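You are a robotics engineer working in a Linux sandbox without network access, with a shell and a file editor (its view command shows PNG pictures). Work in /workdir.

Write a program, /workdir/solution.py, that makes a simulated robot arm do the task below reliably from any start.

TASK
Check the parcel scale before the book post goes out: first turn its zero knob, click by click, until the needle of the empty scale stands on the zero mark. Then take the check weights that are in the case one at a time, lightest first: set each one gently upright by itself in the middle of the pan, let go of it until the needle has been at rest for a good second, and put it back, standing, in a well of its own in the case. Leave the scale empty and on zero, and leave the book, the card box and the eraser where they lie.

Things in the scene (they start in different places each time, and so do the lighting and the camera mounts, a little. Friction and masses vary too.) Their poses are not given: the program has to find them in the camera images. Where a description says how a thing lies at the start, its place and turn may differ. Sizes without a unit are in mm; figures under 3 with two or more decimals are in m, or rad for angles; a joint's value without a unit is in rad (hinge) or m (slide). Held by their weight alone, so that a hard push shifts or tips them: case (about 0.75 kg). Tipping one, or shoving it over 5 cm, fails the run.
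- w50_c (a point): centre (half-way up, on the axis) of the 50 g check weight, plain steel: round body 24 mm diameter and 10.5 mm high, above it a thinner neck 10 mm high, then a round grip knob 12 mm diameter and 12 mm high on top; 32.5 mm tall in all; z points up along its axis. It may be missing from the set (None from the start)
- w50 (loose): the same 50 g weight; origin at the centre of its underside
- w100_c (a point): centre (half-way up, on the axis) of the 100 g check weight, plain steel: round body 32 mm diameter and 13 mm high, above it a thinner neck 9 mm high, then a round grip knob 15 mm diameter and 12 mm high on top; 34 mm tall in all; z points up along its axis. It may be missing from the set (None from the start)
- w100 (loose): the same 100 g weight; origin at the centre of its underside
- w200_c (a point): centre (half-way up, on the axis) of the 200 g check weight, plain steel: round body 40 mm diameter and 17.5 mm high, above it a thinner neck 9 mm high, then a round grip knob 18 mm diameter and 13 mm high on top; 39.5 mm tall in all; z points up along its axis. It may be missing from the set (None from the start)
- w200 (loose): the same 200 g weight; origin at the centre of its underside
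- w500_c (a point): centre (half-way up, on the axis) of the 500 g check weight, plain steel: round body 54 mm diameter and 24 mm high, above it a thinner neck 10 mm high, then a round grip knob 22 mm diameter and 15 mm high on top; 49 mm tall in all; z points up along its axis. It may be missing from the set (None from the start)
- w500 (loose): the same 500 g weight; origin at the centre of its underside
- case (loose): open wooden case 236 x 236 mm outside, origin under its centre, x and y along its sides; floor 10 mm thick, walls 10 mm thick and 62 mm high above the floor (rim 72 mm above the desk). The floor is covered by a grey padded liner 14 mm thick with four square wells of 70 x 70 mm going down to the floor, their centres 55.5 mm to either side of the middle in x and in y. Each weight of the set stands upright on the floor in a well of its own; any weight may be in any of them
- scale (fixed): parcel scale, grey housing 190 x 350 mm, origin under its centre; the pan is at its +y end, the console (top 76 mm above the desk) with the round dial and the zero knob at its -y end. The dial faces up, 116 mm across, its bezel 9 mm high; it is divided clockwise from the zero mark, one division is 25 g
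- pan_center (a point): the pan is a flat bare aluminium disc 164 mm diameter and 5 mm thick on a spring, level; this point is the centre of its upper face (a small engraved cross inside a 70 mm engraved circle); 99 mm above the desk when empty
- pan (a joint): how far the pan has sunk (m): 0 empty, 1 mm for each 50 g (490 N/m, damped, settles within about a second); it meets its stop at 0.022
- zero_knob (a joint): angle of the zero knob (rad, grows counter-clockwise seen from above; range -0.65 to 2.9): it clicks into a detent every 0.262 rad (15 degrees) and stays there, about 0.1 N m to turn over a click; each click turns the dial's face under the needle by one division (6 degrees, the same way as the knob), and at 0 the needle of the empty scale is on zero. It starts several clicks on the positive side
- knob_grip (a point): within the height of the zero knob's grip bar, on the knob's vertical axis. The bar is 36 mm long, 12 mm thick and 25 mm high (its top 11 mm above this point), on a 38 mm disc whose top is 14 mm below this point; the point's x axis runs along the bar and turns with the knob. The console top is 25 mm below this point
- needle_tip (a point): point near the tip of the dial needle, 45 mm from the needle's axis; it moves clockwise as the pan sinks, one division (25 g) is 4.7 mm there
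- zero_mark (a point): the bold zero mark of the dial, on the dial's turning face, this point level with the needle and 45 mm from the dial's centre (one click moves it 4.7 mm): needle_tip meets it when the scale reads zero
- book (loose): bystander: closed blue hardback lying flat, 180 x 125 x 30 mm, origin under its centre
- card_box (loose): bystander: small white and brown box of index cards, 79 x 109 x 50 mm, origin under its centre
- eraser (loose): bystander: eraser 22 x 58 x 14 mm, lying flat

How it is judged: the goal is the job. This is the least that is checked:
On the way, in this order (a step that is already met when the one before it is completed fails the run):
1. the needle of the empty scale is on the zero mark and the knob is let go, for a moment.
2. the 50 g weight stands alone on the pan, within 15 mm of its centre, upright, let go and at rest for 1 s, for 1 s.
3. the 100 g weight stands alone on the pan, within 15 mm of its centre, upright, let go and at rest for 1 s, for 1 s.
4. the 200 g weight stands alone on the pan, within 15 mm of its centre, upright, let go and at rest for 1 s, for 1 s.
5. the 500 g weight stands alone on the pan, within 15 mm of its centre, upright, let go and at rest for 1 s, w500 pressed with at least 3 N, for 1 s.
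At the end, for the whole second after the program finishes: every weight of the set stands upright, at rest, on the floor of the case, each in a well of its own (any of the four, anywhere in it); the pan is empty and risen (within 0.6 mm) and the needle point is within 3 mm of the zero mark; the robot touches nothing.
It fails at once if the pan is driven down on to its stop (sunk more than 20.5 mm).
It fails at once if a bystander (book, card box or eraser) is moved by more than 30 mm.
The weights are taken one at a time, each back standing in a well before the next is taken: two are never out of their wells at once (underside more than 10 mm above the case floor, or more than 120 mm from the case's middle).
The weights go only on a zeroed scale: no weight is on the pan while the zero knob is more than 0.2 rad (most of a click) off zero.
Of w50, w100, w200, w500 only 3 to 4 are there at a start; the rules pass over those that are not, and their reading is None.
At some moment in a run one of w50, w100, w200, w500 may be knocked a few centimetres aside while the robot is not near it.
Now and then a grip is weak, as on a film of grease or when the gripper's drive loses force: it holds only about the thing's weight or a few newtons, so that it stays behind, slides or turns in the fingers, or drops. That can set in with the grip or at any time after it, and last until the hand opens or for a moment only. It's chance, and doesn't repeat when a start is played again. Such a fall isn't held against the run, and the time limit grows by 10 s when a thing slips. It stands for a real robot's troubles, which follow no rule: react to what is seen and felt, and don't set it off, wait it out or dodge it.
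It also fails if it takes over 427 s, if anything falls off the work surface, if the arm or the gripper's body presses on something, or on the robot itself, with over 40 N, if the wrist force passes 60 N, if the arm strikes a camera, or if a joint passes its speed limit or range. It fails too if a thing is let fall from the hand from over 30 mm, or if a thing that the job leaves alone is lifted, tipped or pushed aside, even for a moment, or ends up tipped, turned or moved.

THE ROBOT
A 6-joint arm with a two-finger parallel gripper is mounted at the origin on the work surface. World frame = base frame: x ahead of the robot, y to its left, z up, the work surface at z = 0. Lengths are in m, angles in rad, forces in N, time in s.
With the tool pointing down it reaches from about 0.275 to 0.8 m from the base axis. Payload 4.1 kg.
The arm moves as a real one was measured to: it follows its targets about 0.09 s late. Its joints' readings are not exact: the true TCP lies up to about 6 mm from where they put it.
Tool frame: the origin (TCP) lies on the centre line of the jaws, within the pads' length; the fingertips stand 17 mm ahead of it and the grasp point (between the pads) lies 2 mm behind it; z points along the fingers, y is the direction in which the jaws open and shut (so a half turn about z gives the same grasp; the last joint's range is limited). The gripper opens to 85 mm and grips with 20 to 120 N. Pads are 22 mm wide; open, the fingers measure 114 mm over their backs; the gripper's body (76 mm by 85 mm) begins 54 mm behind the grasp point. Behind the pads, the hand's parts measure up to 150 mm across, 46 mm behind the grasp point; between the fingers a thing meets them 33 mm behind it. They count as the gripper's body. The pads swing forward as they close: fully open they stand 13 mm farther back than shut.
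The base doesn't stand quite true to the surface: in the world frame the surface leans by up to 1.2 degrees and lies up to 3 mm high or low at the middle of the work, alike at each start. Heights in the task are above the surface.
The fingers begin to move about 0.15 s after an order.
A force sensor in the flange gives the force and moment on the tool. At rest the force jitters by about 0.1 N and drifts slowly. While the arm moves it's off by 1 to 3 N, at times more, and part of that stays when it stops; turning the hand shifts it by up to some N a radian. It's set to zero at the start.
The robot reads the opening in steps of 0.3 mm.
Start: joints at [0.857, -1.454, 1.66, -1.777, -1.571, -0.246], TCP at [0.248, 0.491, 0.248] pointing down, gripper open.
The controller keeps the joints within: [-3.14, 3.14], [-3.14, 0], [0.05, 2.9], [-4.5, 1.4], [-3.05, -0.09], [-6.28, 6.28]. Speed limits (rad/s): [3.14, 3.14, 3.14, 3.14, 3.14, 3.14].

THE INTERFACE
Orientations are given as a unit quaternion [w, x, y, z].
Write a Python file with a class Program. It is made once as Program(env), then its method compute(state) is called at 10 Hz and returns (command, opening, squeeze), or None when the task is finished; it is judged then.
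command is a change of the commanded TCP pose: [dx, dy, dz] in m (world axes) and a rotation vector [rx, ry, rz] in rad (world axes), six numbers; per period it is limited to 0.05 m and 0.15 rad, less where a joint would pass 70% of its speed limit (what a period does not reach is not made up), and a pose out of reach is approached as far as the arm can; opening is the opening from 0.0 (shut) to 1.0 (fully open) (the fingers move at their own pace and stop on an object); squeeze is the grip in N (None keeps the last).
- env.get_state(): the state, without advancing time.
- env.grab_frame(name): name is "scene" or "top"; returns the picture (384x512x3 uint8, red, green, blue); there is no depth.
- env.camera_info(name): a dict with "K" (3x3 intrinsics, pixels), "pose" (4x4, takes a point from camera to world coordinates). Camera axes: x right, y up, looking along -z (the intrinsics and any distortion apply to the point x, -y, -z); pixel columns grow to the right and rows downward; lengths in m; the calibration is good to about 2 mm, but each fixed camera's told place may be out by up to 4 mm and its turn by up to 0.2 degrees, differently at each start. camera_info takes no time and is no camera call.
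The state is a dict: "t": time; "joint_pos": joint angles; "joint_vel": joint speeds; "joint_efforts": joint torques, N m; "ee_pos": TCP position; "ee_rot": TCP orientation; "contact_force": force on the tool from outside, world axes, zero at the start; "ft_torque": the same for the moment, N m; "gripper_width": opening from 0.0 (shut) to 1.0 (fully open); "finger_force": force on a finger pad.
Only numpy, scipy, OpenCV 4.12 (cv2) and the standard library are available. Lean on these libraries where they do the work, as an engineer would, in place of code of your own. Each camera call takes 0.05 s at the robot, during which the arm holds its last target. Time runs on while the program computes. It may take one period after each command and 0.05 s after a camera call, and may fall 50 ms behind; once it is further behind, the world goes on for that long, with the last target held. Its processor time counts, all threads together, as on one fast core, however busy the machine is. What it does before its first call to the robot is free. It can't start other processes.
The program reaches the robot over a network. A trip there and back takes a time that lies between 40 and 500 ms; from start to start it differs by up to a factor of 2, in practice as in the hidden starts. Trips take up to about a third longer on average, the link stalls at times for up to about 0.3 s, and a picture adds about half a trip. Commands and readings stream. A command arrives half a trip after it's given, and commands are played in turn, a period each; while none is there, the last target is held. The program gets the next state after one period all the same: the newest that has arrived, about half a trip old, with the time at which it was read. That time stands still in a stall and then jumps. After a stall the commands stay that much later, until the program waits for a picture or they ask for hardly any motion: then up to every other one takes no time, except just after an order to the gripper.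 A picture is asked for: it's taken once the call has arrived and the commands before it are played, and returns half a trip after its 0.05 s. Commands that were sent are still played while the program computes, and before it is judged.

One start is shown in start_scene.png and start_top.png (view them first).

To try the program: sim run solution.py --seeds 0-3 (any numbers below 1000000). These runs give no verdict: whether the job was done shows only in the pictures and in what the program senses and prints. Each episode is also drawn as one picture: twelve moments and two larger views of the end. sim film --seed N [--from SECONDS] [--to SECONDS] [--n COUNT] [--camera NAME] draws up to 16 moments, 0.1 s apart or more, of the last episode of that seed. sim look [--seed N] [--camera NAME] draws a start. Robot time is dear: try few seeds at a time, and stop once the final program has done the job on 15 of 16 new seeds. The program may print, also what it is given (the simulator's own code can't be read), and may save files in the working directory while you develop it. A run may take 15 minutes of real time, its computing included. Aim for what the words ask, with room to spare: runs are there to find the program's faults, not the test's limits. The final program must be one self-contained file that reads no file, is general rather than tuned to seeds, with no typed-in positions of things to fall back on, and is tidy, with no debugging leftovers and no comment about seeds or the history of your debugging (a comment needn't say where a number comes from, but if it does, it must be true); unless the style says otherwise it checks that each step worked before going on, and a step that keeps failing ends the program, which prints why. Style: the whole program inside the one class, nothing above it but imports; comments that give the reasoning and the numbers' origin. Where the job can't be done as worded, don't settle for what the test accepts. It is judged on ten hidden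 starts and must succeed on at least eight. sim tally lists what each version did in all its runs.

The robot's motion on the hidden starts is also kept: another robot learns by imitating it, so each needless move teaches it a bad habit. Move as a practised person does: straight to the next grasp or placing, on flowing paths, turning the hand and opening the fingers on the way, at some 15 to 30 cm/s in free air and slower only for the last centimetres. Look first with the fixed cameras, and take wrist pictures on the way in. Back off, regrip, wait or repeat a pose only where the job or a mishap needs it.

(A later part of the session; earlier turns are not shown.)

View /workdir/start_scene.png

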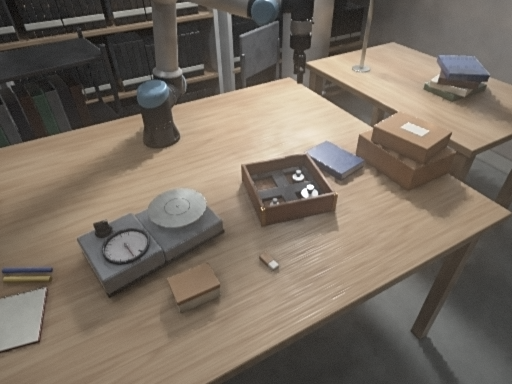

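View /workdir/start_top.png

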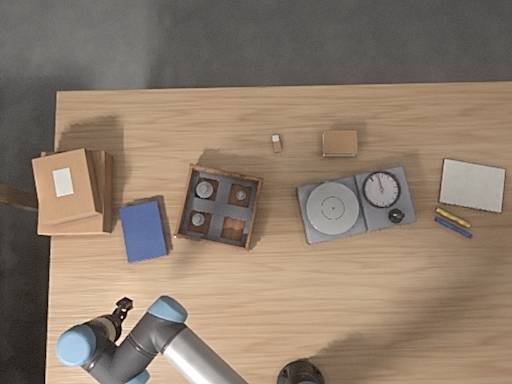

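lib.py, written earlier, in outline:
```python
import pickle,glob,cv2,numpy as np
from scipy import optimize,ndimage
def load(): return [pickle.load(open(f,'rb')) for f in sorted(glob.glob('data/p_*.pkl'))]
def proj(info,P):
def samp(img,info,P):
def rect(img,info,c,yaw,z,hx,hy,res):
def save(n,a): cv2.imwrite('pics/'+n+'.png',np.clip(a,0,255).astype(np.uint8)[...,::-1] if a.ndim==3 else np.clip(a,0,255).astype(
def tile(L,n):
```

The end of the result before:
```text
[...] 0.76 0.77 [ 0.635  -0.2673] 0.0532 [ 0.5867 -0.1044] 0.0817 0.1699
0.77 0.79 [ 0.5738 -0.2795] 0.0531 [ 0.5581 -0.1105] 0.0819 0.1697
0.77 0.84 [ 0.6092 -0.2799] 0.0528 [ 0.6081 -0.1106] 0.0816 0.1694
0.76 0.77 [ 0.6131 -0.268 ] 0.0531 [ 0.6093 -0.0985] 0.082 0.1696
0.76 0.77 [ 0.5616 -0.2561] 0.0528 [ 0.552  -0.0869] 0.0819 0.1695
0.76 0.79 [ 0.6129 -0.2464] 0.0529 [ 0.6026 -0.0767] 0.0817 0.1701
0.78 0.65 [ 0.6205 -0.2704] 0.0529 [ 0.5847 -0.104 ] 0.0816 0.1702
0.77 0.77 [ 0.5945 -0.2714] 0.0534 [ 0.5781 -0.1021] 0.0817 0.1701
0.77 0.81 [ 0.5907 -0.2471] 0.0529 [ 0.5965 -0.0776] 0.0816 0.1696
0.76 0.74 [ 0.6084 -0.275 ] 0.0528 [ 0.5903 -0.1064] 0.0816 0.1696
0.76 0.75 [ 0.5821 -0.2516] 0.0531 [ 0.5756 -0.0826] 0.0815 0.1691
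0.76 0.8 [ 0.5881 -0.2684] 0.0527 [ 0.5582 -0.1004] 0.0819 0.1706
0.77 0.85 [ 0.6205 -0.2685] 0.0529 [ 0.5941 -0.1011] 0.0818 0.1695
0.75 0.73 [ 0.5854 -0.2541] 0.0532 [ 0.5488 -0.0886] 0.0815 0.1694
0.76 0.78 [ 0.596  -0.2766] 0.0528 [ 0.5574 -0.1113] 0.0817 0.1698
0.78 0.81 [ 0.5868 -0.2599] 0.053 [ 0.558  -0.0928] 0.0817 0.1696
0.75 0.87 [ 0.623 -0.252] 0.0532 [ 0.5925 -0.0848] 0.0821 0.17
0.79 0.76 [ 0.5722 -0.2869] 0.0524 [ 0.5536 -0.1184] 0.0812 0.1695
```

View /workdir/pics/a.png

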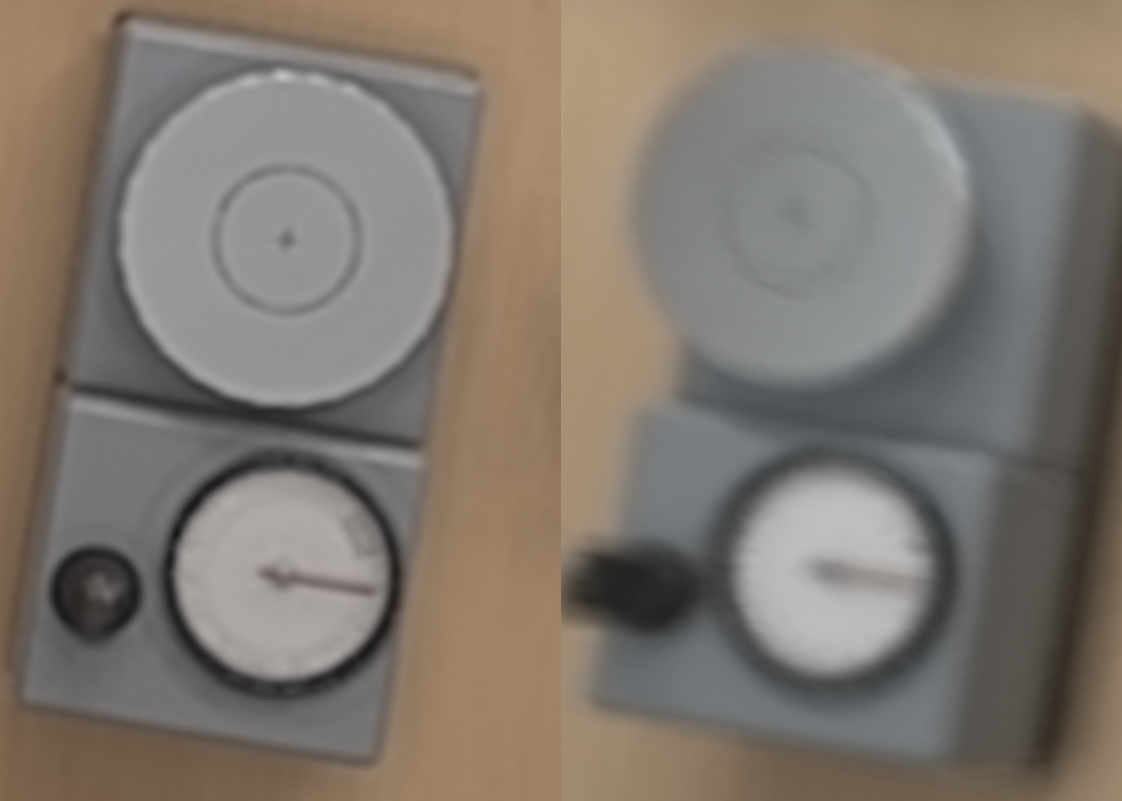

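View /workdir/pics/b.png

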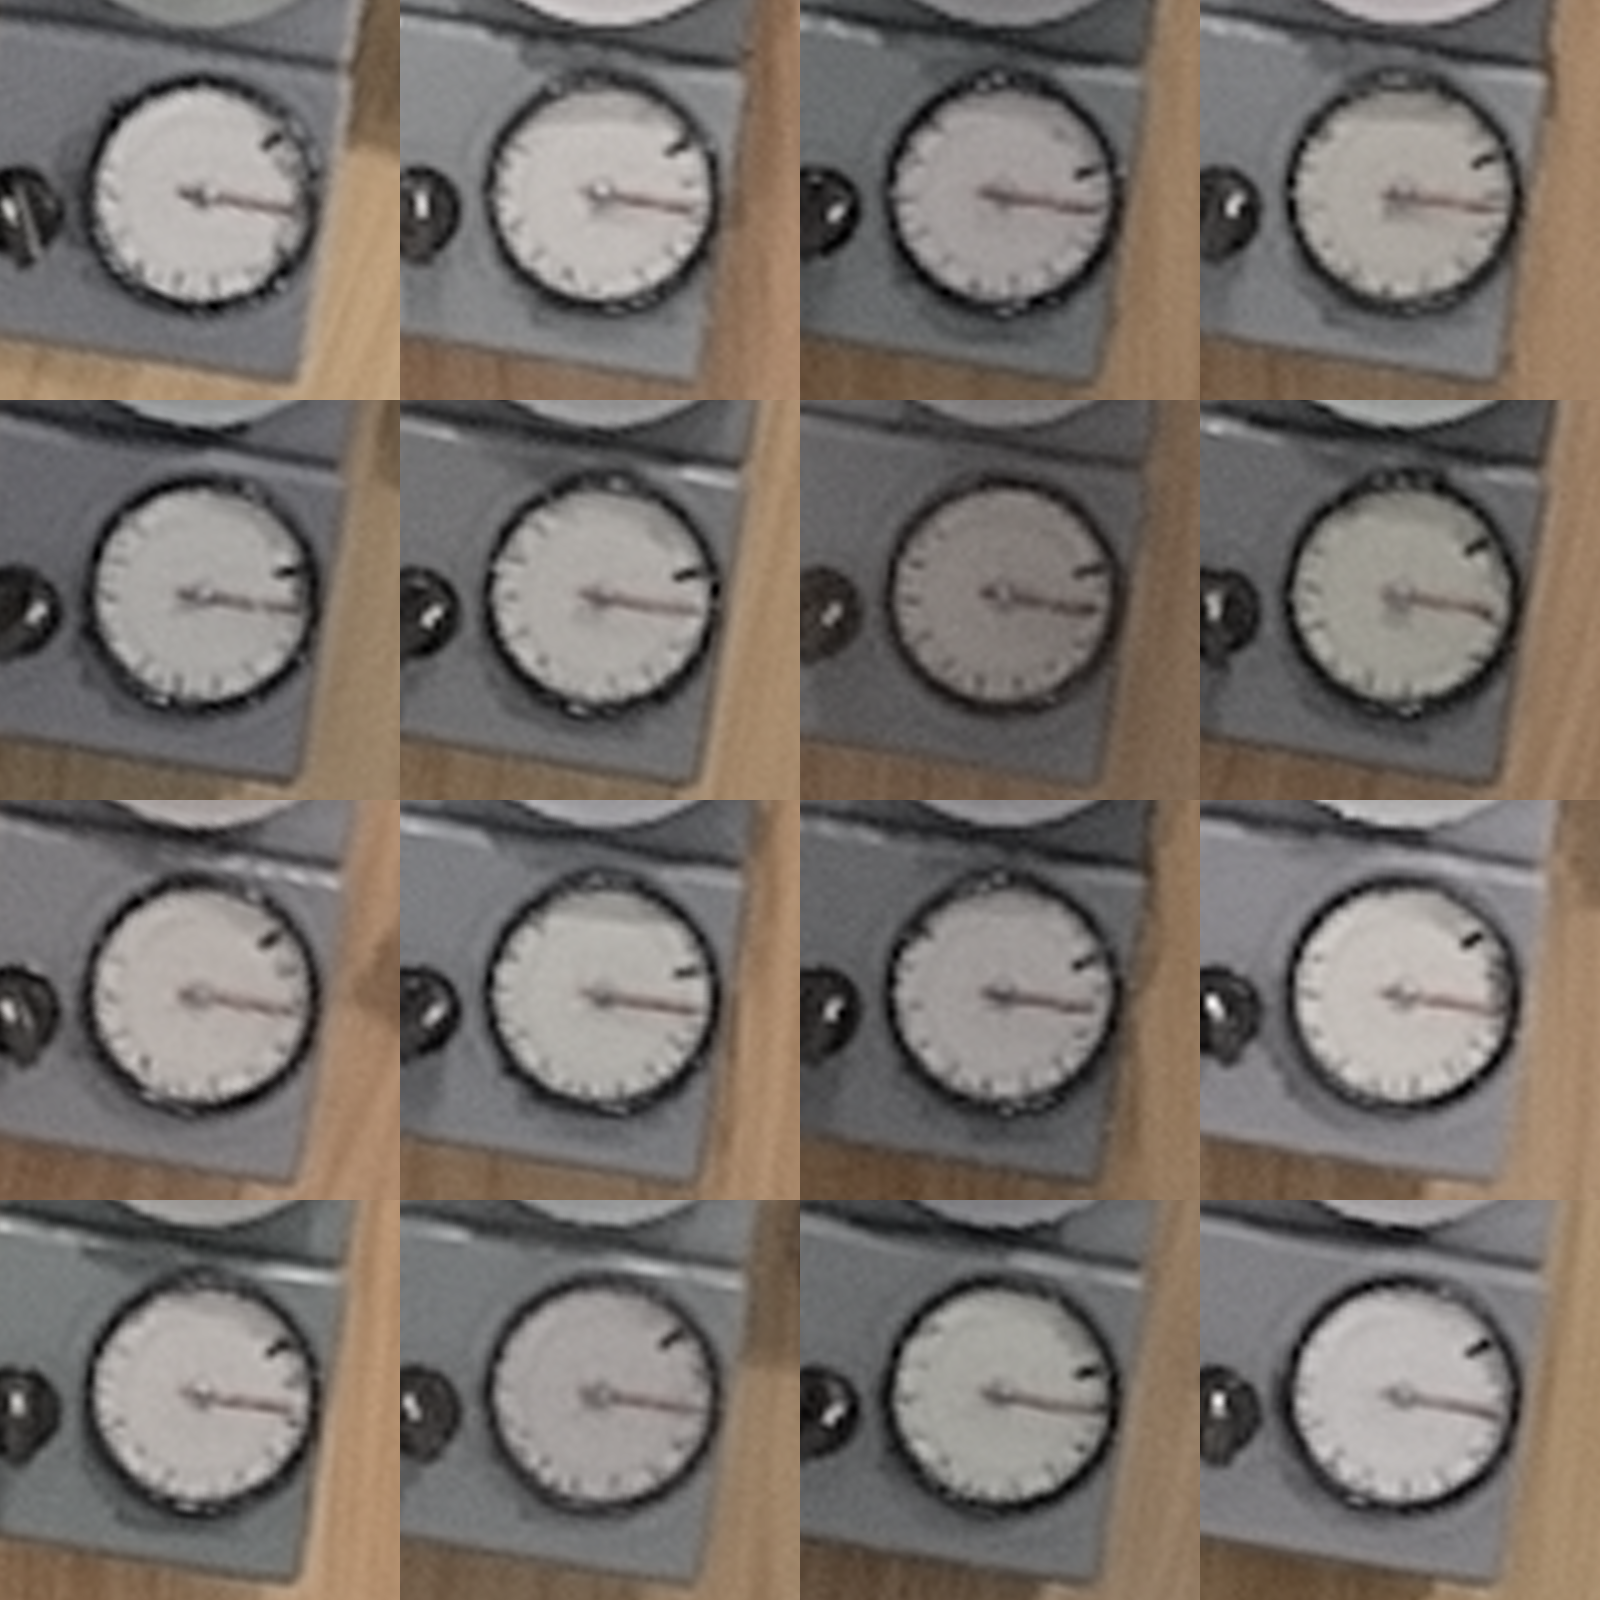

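```bash
cd /workdir; cat > v2.py <<'E'
from lib import *
import time
D=load();F=pickle.load(open('F.pkl','rb'));S=[];C=[];CH=[];S2=[]
def warm(im):
    im=im.astype(np.float32);return (im[...,0]-im[...,2])/(im.sum(2)+15)
res=.004
x,y=np.meshgrid(np.arange(-40,41)*res,np.arange(40,-41,-1)*res)
for d,(c,p,yaw) in zip(D,F):
    im=d['top'][0];inf=d['top_info'];t0=time.time()
    w=np.clip(warm(im),0,.15)
    g=rect(w,inf,(.55,0),0,.024,.44,.68,res)
    best=(-1,)
    for a in np.radians(np.arange(-45,45,5)):
        u=abs(np.cos(a)*x+np.sin(a)*y);v=abs(-np.sin(a)*x+np.cos(a)*y)
        m=np.maximum(u,v)
        well=(abs(u-.0555)<.035)&(abs(v-.0555)<.035)
        t=np.where(well,np.where(np.hypot(u-.0555,v-.0555)<.02,.3,1),np.where(m<.1,0,1)).astype(np.float32)
        mask=(m<.125)
        t=(t-t[mask].mean())*mask
        r=cv2.matchTemplate(g,t.astype(np.float32),cv2.TM_CCORR)/mask.sum();_,mx,_,l=cv2.minMaxLoc(r)
        if mx>best[0]:best=(mx,a,np.array([.55-.44+(l[0]+40)*res,.68-(l[1]+40)*res]))
    print(best,time.time()-t0)
    C.append(best)
    S.append(rect(im,inf,best[2],best[1],.024,.13,.13,.0008))
    CH.append(rect(warm(im),inf,best[2],best[1],.024,.13,.13,.0008)*700+30)
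pickle.dump(C,open('C.pkl','wb'))
save('a',tile(S[:25],5));save('b',tile(CH[:25],5))
E
python3 v2.py
```

View /workdir/pics/a.png

View /workdir/pics/b.png

```text
(0.022493434227077665, np.float64(-0.08726646259971647), array([0.446, 0.26 ])) 0.027933597564697266
(0.02150631366099652, np.float64(0.17453292519943295), array([0.53, 0.24])) 0.022931337356567383
(0.022787280210917495, np.float64(-0.2617993877991494), array([0.594, 0.2  ])) 0.02786111831665039
(0.02126245632977553, np.float64(-0.17453292519943295), array([0.546, 0.296])) 0.02361011505126953
(0.021225112348451505, np.float64(-0.17453292519943295), array([0.514, 0.288])) 0.02298116683959961
(0.020265871797725273, np.float64(-0.17453292519943295), array([0.498, 0.28 ])) 0.023507356643676758
(0.01924009823768606, np.float64(-0.08726646259971647), array([0.45 , 0.168])) 0.02225947380065918
(0.021130160088728395, np.float64(0.08726646259971647), array([0.458, 0.224])) 0.02174973487854004
(0.02056401017075464, np.float64(0.2617993877991494), array([0.45 , 0.352])) 0.021930217742919922
(0.0194306162346951, np.float64(-0.08726646259971647), array([0.55 , 0.228])) 0.022780179977416992
(0.020706329150328107, np.float64(0.17453292519943295), array([0.526, 0.192])) 0.026495695114135742
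(0.02152255518640965, np.float64(-0.17453292519943295), array([0.582, 0.204])) 0.024095773696899414
(0.021464626492977753, np.float64(-0.08726646259971647), array([0.59 , 0.252])) 0.025458097457885742
(0.01940524874209747, np.float64(-0.2617993877991494), array([0.446, 0.252])) 0.02383708953857422
(0.020930598182043254, np.float64(-0.08726646259971647), array([0.626, 0.24 ])) 0.024153947830200195
(0.02218260233899848, np.float64(0.17453292519943295), array([0.57 , 0.232])) 0.022440433502197266
(0.01857569031465069, np.float64(-0.08726646259971647), array([0.438, 0.24 ])) 0.0232088565826416
(0.01823969412399468, np.float64(0.08726646259971647), array([0.478, 0.252])) 0.02154684066772461
(0.02133353962330446, np.float64(-0.17453292519943295), array([0.506, 0.24 ])) 0.021851062774658203
(0.021311212166018126, np.float64(0.2617993877991494), array([0.478, 0.188])) 0.022146224975585938
(0.019861629158830826, np.float64(-0.08726646259971647), array([0.446, 0.26 ])) 0.022051572799682617
(0.01727085870603593, np.float64(-0.2617993877991494), array([0.566, 0.232])) 0.02245187759399414
(0.02160029295312, np.float64(0.17453292519943295), array([0.578, 0.232])) 0.022428035736083984
(0.021685603455605794, np.float64(-0.2617993877991494), array([0.61 , 0.188])) 0.023002147674560547
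(0.01933809248647067, np.float64(0.08726646259971647), array([0.454, 0.272])) 0.024541378021240234
(0.01854064785106234, np.float64(0.17453292519943295), array([0.526, 0.18 ])) 0.02410602569580078
```

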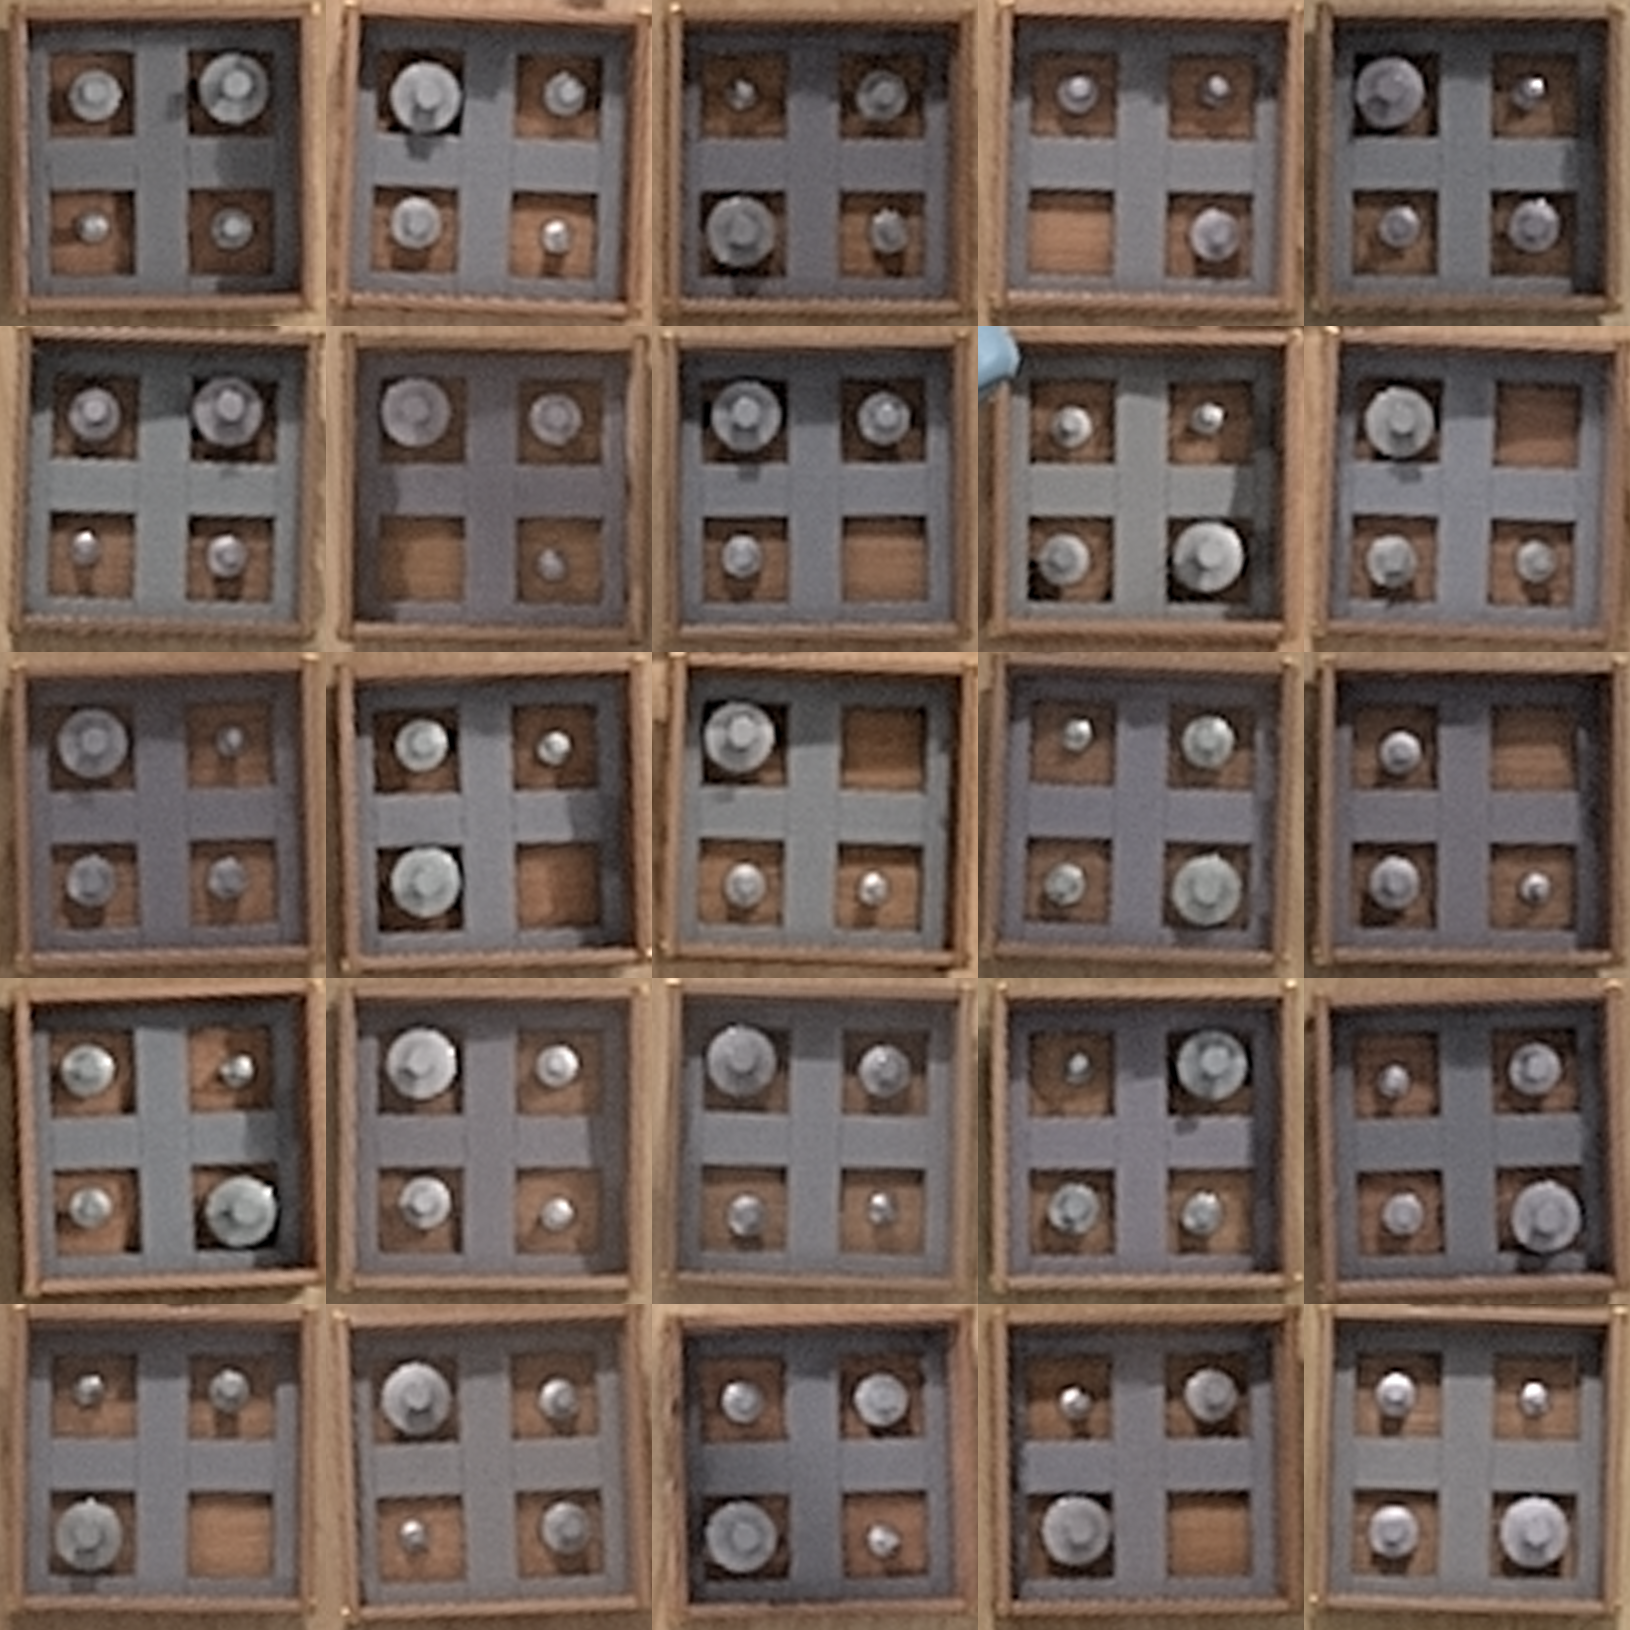

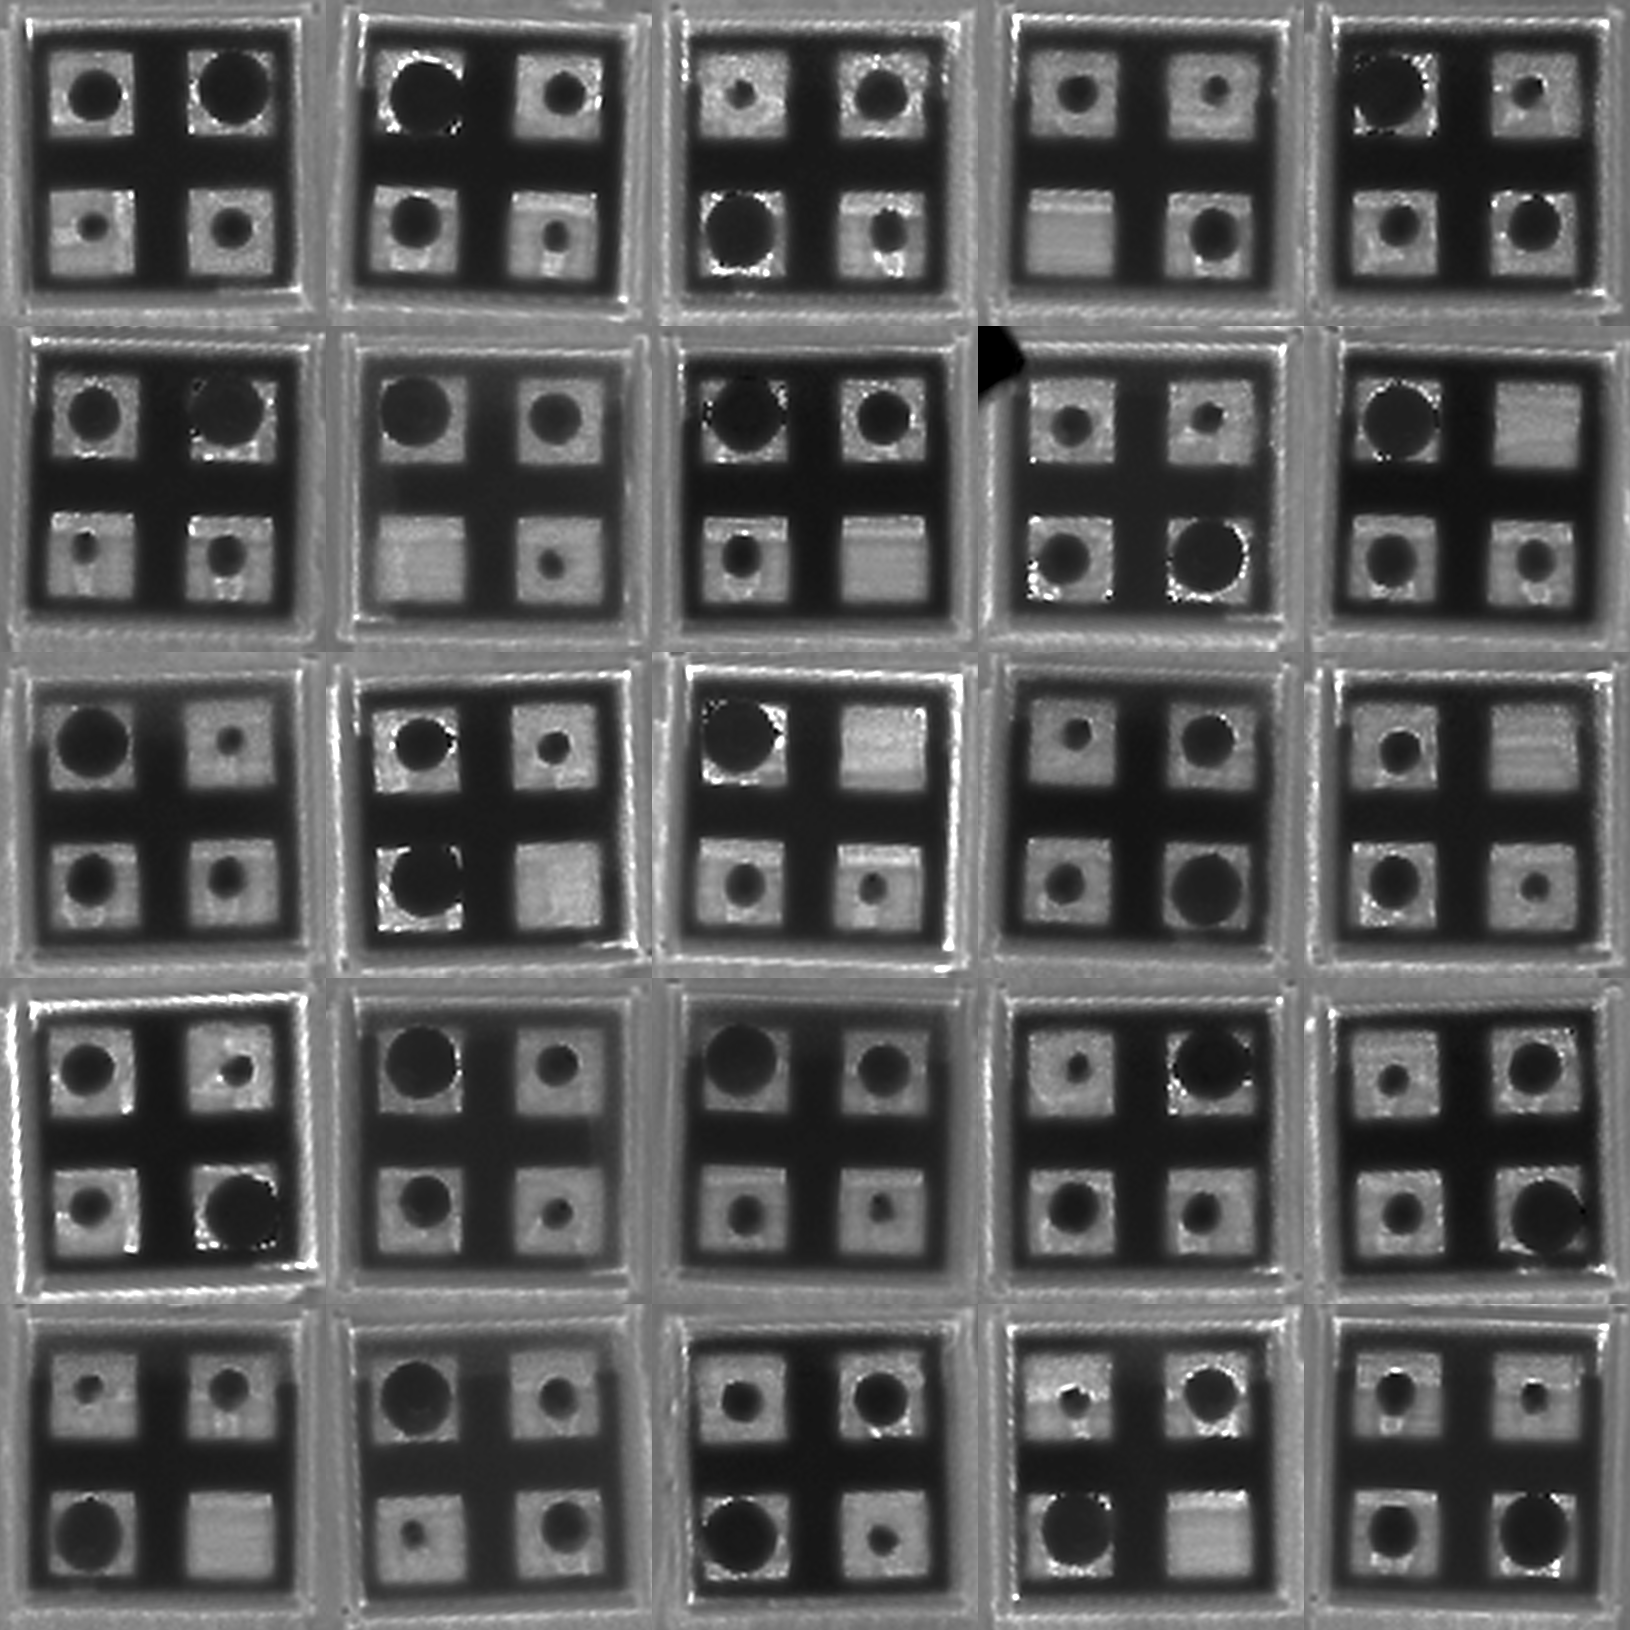

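```bash
cd /workdir; cat > v3.py <<'E'
from lib import *
import time
from scipy.special import expit
D=load();F=pickle.load(open('F.pkl','rb'));C=pickle.load(open('C.pkl','rb'))
def warm(im):
    im=im.astype(np.float32);return (im[...,0]-im[...,2])/(im.sum(2)+15)
def rays(info,uv):
    K=info['K'];T=info['pose']
    d=np.stack([(uv[...,0]-K[0,2])/K[0,0],-(uv[...,1]-K[1,2])/K[1,1],-np.ones(uv.shape[:-1])],-1)@T[:3,:3].T
    return T[:3,3],d/-d[...,2:]
def fitcase(im,info,c,a,z0=0):
    w=np.clip(warm(im),0,.16)/.16
    u0=proj(info,[*c,.04]).round().astype(int)
    uv=np.stack(np.meshgrid(np.arange(-60,61),np.arange(-60,61)),-1).reshape(-1,2)+u0
    o,d=rays(info,uv)
    def loc(p,z):
        q=(o+d*(o[2]-z-z0))[:,:2]-p[:2];Cc,S=np.cos(p[2]),np.sin(p[2]);return abs(q@np.array([[Cc,-S],[S,Cc]]))
    p=np.array([*c,a]);k=(loc(p,.072).max(1)<.118)&(np.hypot(*(loc(p,.024)-.0555).T)>.028);uv=uv[k];d=d[k];y=w[uv[:,1],uv[:,0]]
    def f(p):
        l=loc(p,.024)
        ins=np.minimum(.108-loc(p,.072).max(1),.108-l.max(1))
        wl=np.maximum(abs(l-.0555).max(1),abs(loc(p,.01)-.0555).max(1))-.035
        return p[3]+(1-p[3])*expit(-(np.minimum(ins,wl)+p[4])/.0012)-y
    r=optimize.least_squares(f,[*p,0,0],loss='soft_l1',f_scale=.2,x_scale=[.001,.001,.01,.1,.001]);return r.x,np.sqrt(np.mean(r.fun**2))
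def tri(i1,p1,i2,p2):
    A=[];b=[]
    for i,p in((i1,p1),(i2,p2)):
        o=i['pose'][:3,3];d=p-o;d/=np.linalg.norm(d);M=np.eye(3)-np.outer(d,d);A.append(M);b.append(M@o)
    X=np.linalg.solve(sum(A),sum(b));return X,np.linalg.norm(A[0]@X-b[0])*2
R=[];K=[];CC=[]
for d,(c,p,yaw),(_,a,cc) in zip(D,F,C):
    it,i2=d['top_info'],d['scene_info'];t0=time.time()
    p1,e1=fitcase(d['top'][0],it,cc,a);t=time.time()-t0
    p2,e2=fitcase(d['scene'][0],i2,p1[:2],p1[2]);CC.append(p1)
    X,m=tri(it,np.array([*p1[:2],.03]),i2,np.array([*p2[:2],.03]))
    ps,rp=circ(d['scene'][0],i2,p,.099,.035,0,.012)
    ds,rd=circ(d['scene'][0],i2,c,.083,.053,-1,.012)
    Y,m2=tri(it,np.array([*c,.083]),i2,np.array([*ds,.083]))
    sy=yaw-np.arctan2(.03,.167);Rm=np.array([[np.cos(sy),-np.sin(sy)],[np.sin(sy),np.cos(sy)]])
    k,rk=circ(d['top'][0],it,c+Rm@[-.088,-.026],.084,.02,1,.006)
    K.append([*(Rm.T@(k-c)),rk])
    print(p1.round(4),round(e1,2),round(e2,2),round(p2[2]-p1[2],3),round(t,2),'case dz %.1f miss %.1f dial dz %.1f miss %.1f'%(X[2]*1e3-30,m*1e3,Y[2]*1e3-83,m2*1e3),round(rd,4))
    R.append([*X[:2],X[2]-.03,*Y[:2],Y[2]-.083])
R=np.array(R);print(R.mean(0),R.std(0),np.std(R[:,2]-R[:,5]));print(np.mean(K,0),np.std(K,0))
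pickle.dump(CC,open('CC.pkl','wb'))
E
python3 v3.py
```

```text
[ 4.441e-01  2.605e-01 -8.130e-02  8.720e-02  1.000e-04] 0.16 0.29 -0.006 0.1 case dz -7.6 miss 3.4 dial dz -8.1 miss 6.1 0.05
[ 5.288e-01  2.394e-01  1.372e-01  7.910e-02 -1.000e-04] 0.17 0.19 -0.008 0.09 case dz 8.3 miss 4.6 dial dz 7.4 miss 3.6 0.0512
[ 5.927e-01  1.985e-01 -2.666e-01  8.610e-02 -5.000e-04] 0.17 0.17 -0.003 0.1 case dz 4.7 miss 2.1 dial dz 2.9 miss 1.8 0.0502
[ 5.470e-01  2.948e-01 -1.963e-01  9.580e-02  1.000e-04] 0.15 0.2 -0.007 0.11 case dz 3.8 miss 1.2 dial dz -1.1 miss 0.5 0.0511
[ 0.5124  0.2877 -0.1814  0.0636  0.0012] 0.19 0.25 0.009 0.1 case dz 0.1 miss 3.0 dial dz -3.0 miss 2.2 0.051
[ 0.4988  0.2811 -0.2031  0.0674  0.0013] 0.17 0.23 0.003 0.11 case dz 0.3 miss 0.6 dial dz -1.0 miss 2.6 0.0505
[ 4.526e-01  1.662e-01 -9.800e-02  1.882e-01 -1.000e-04] 0.17 0.22 0.022 0.11 case dz -1.6 miss 1.8 dial dz -1.9 miss 2.6 0.0511
[0.4582 0.223  0.0983 0.0507 0.0013] 0.16 0.25 0.009 0.09 case dz -1.8 miss 0.2 dial dz -5.2 miss 2.7 0.0503
[4.502e-01 3.511e-01 2.510e-01 1.277e-01 3.000e-04] 0.19 0.23 -0.01 0.08 case dz 1.7 miss 2.1 dial dz 4.4 miss 1.3 0.0506
[ 0.5499  0.2264 -0.1249  0.0522  0.0015] 0.16 0.21 0.011 0.09 case dz 3.5 miss 2.6 dial dz 1.7 miss 1.8 0.0507
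[5.260e-01 1.912e-01 2.054e-01 1.329e-01 3.000e-04] 0.17 0.2 0.003 0.12 case dz -1.1 miss 2.8 dial dz -3.1 miss 3.4 0.0503
[ 5.803e-01  2.017e-01 -1.477e-01  8.550e-02  1.000e-04] 0.18 0.22 -0.008 0.09 case dz -4.5 miss 3.4 dial dz -6.0 miss 1.0 0.0501
[ 5.884e-01  2.518e-01 -1.212e-01  8.680e-02 -4.000e-04] 0.16 0.2 -0.002 0.07 case dz -0.8 miss 2.4 dial dz -3.6 miss 1.5 0.0507
[ 0.445   0.2536 -0.2977  0.095   0.0018] 0.18 0.2 -0.0 0.12 case dz 0.2 miss 2.4 dial dz 2.0 miss 1.2 0.0506
[ 6.24e-01  2.39e-01 -9.63e-02  8.26e-02  6.00e-04] 0.17 0.22 -0.003 0.09 case dz 1.5 miss 1.2 dial dz -1.6 miss 0.5 0.0505
[ 5.707e-01  2.327e-01  2.073e-01  7.720e-02 -4.000e-04] 0.2 0.18 0.003 0.09 case dz -3.5 miss 7.6 dial dz -4.4 miss 8.9 0.0505
[ 0.4379  0.2394 -0.0914  0.1891  0.0013] 0.19 0.22 -0.001 0.13 case dz -3.0 miss 1.7 dial dz -3.5 miss 1.7 0.0504
[0.4787 0.2523 0.068  0.1265 0.0026] 0.19 0.29 0.012 0.17 case dz -6.2 miss 2.7 dial dz -9.3 miss 3.7 0.0507
[ 0.5058  0.2386 -0.1684  0.0836  0.0008] 0.19 0.21 -0.007 0.09 case dz -4.3 miss 0.4 dial dz -5.2 miss 1.0 0.0501
[0.4789 0.1868 0.292  0.0619 0.0008] 0.2 0.19 -0.008 0.1 case dz -4.4 miss 2.2 dial dz -1.5 miss 2.7 0.0506
[ 0.4457  0.2618 -0.0971  0.1239  0.001 ] 0.17 0.2 -0.011 0.1 case dz 3.2 miss 5.5 dial dz 3.0 miss 5.0 0.051
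[ 5.661e-01  2.323e-01 -2.210e-01  2.130e-01  5.000e-04] 0.16 0.19 0.002 0.11 case dz 5.0 miss 6.7 dial dz 2.7 miss 6.1 0.0508
[5.786e-01 2.325e-01 2.003e-01 7.810e-02 2.000e-04] 0.18 0.22 -0.002 0.11 case dz 708.4 miss 945.3 dial dz 1.2 miss 4.0 0.051
[ 6.097e-01  1.893e-01 -2.476e-01  1.063e-01 -1.000e-04] 0.18 0.23 -0.012 0.09 case dz -5.3 miss 4.4 dial dz -6.1 miss 4.6 0.0504
[0.4537 0.2738 0.0672 0.1195 0.0009] 0.17 0.23 -0.003 0.1 case dz 0.5 miss 1.7 dial dz 1.4 miss 5.1 0.0508
[0.5261 0.1819 0.1722 0.2015 0.0014] 0.19 0.19 -0.007 0.11 case dz -5.8 miss 1.1 dial dz -5.2 miss 3.1 0.0503
[ 0.52978731  0.22816058  0.02659147  0.59928382 -0.26526193 -0.00166119] [0.09453743 0.06240728 0.13642018 0.01926398 0.01311603 0.0040032 ] 0.13581244790223956
[-0.08980897 -0.02471169  0.02277704] [0.00034201 0.00025875 0.00018897]
```

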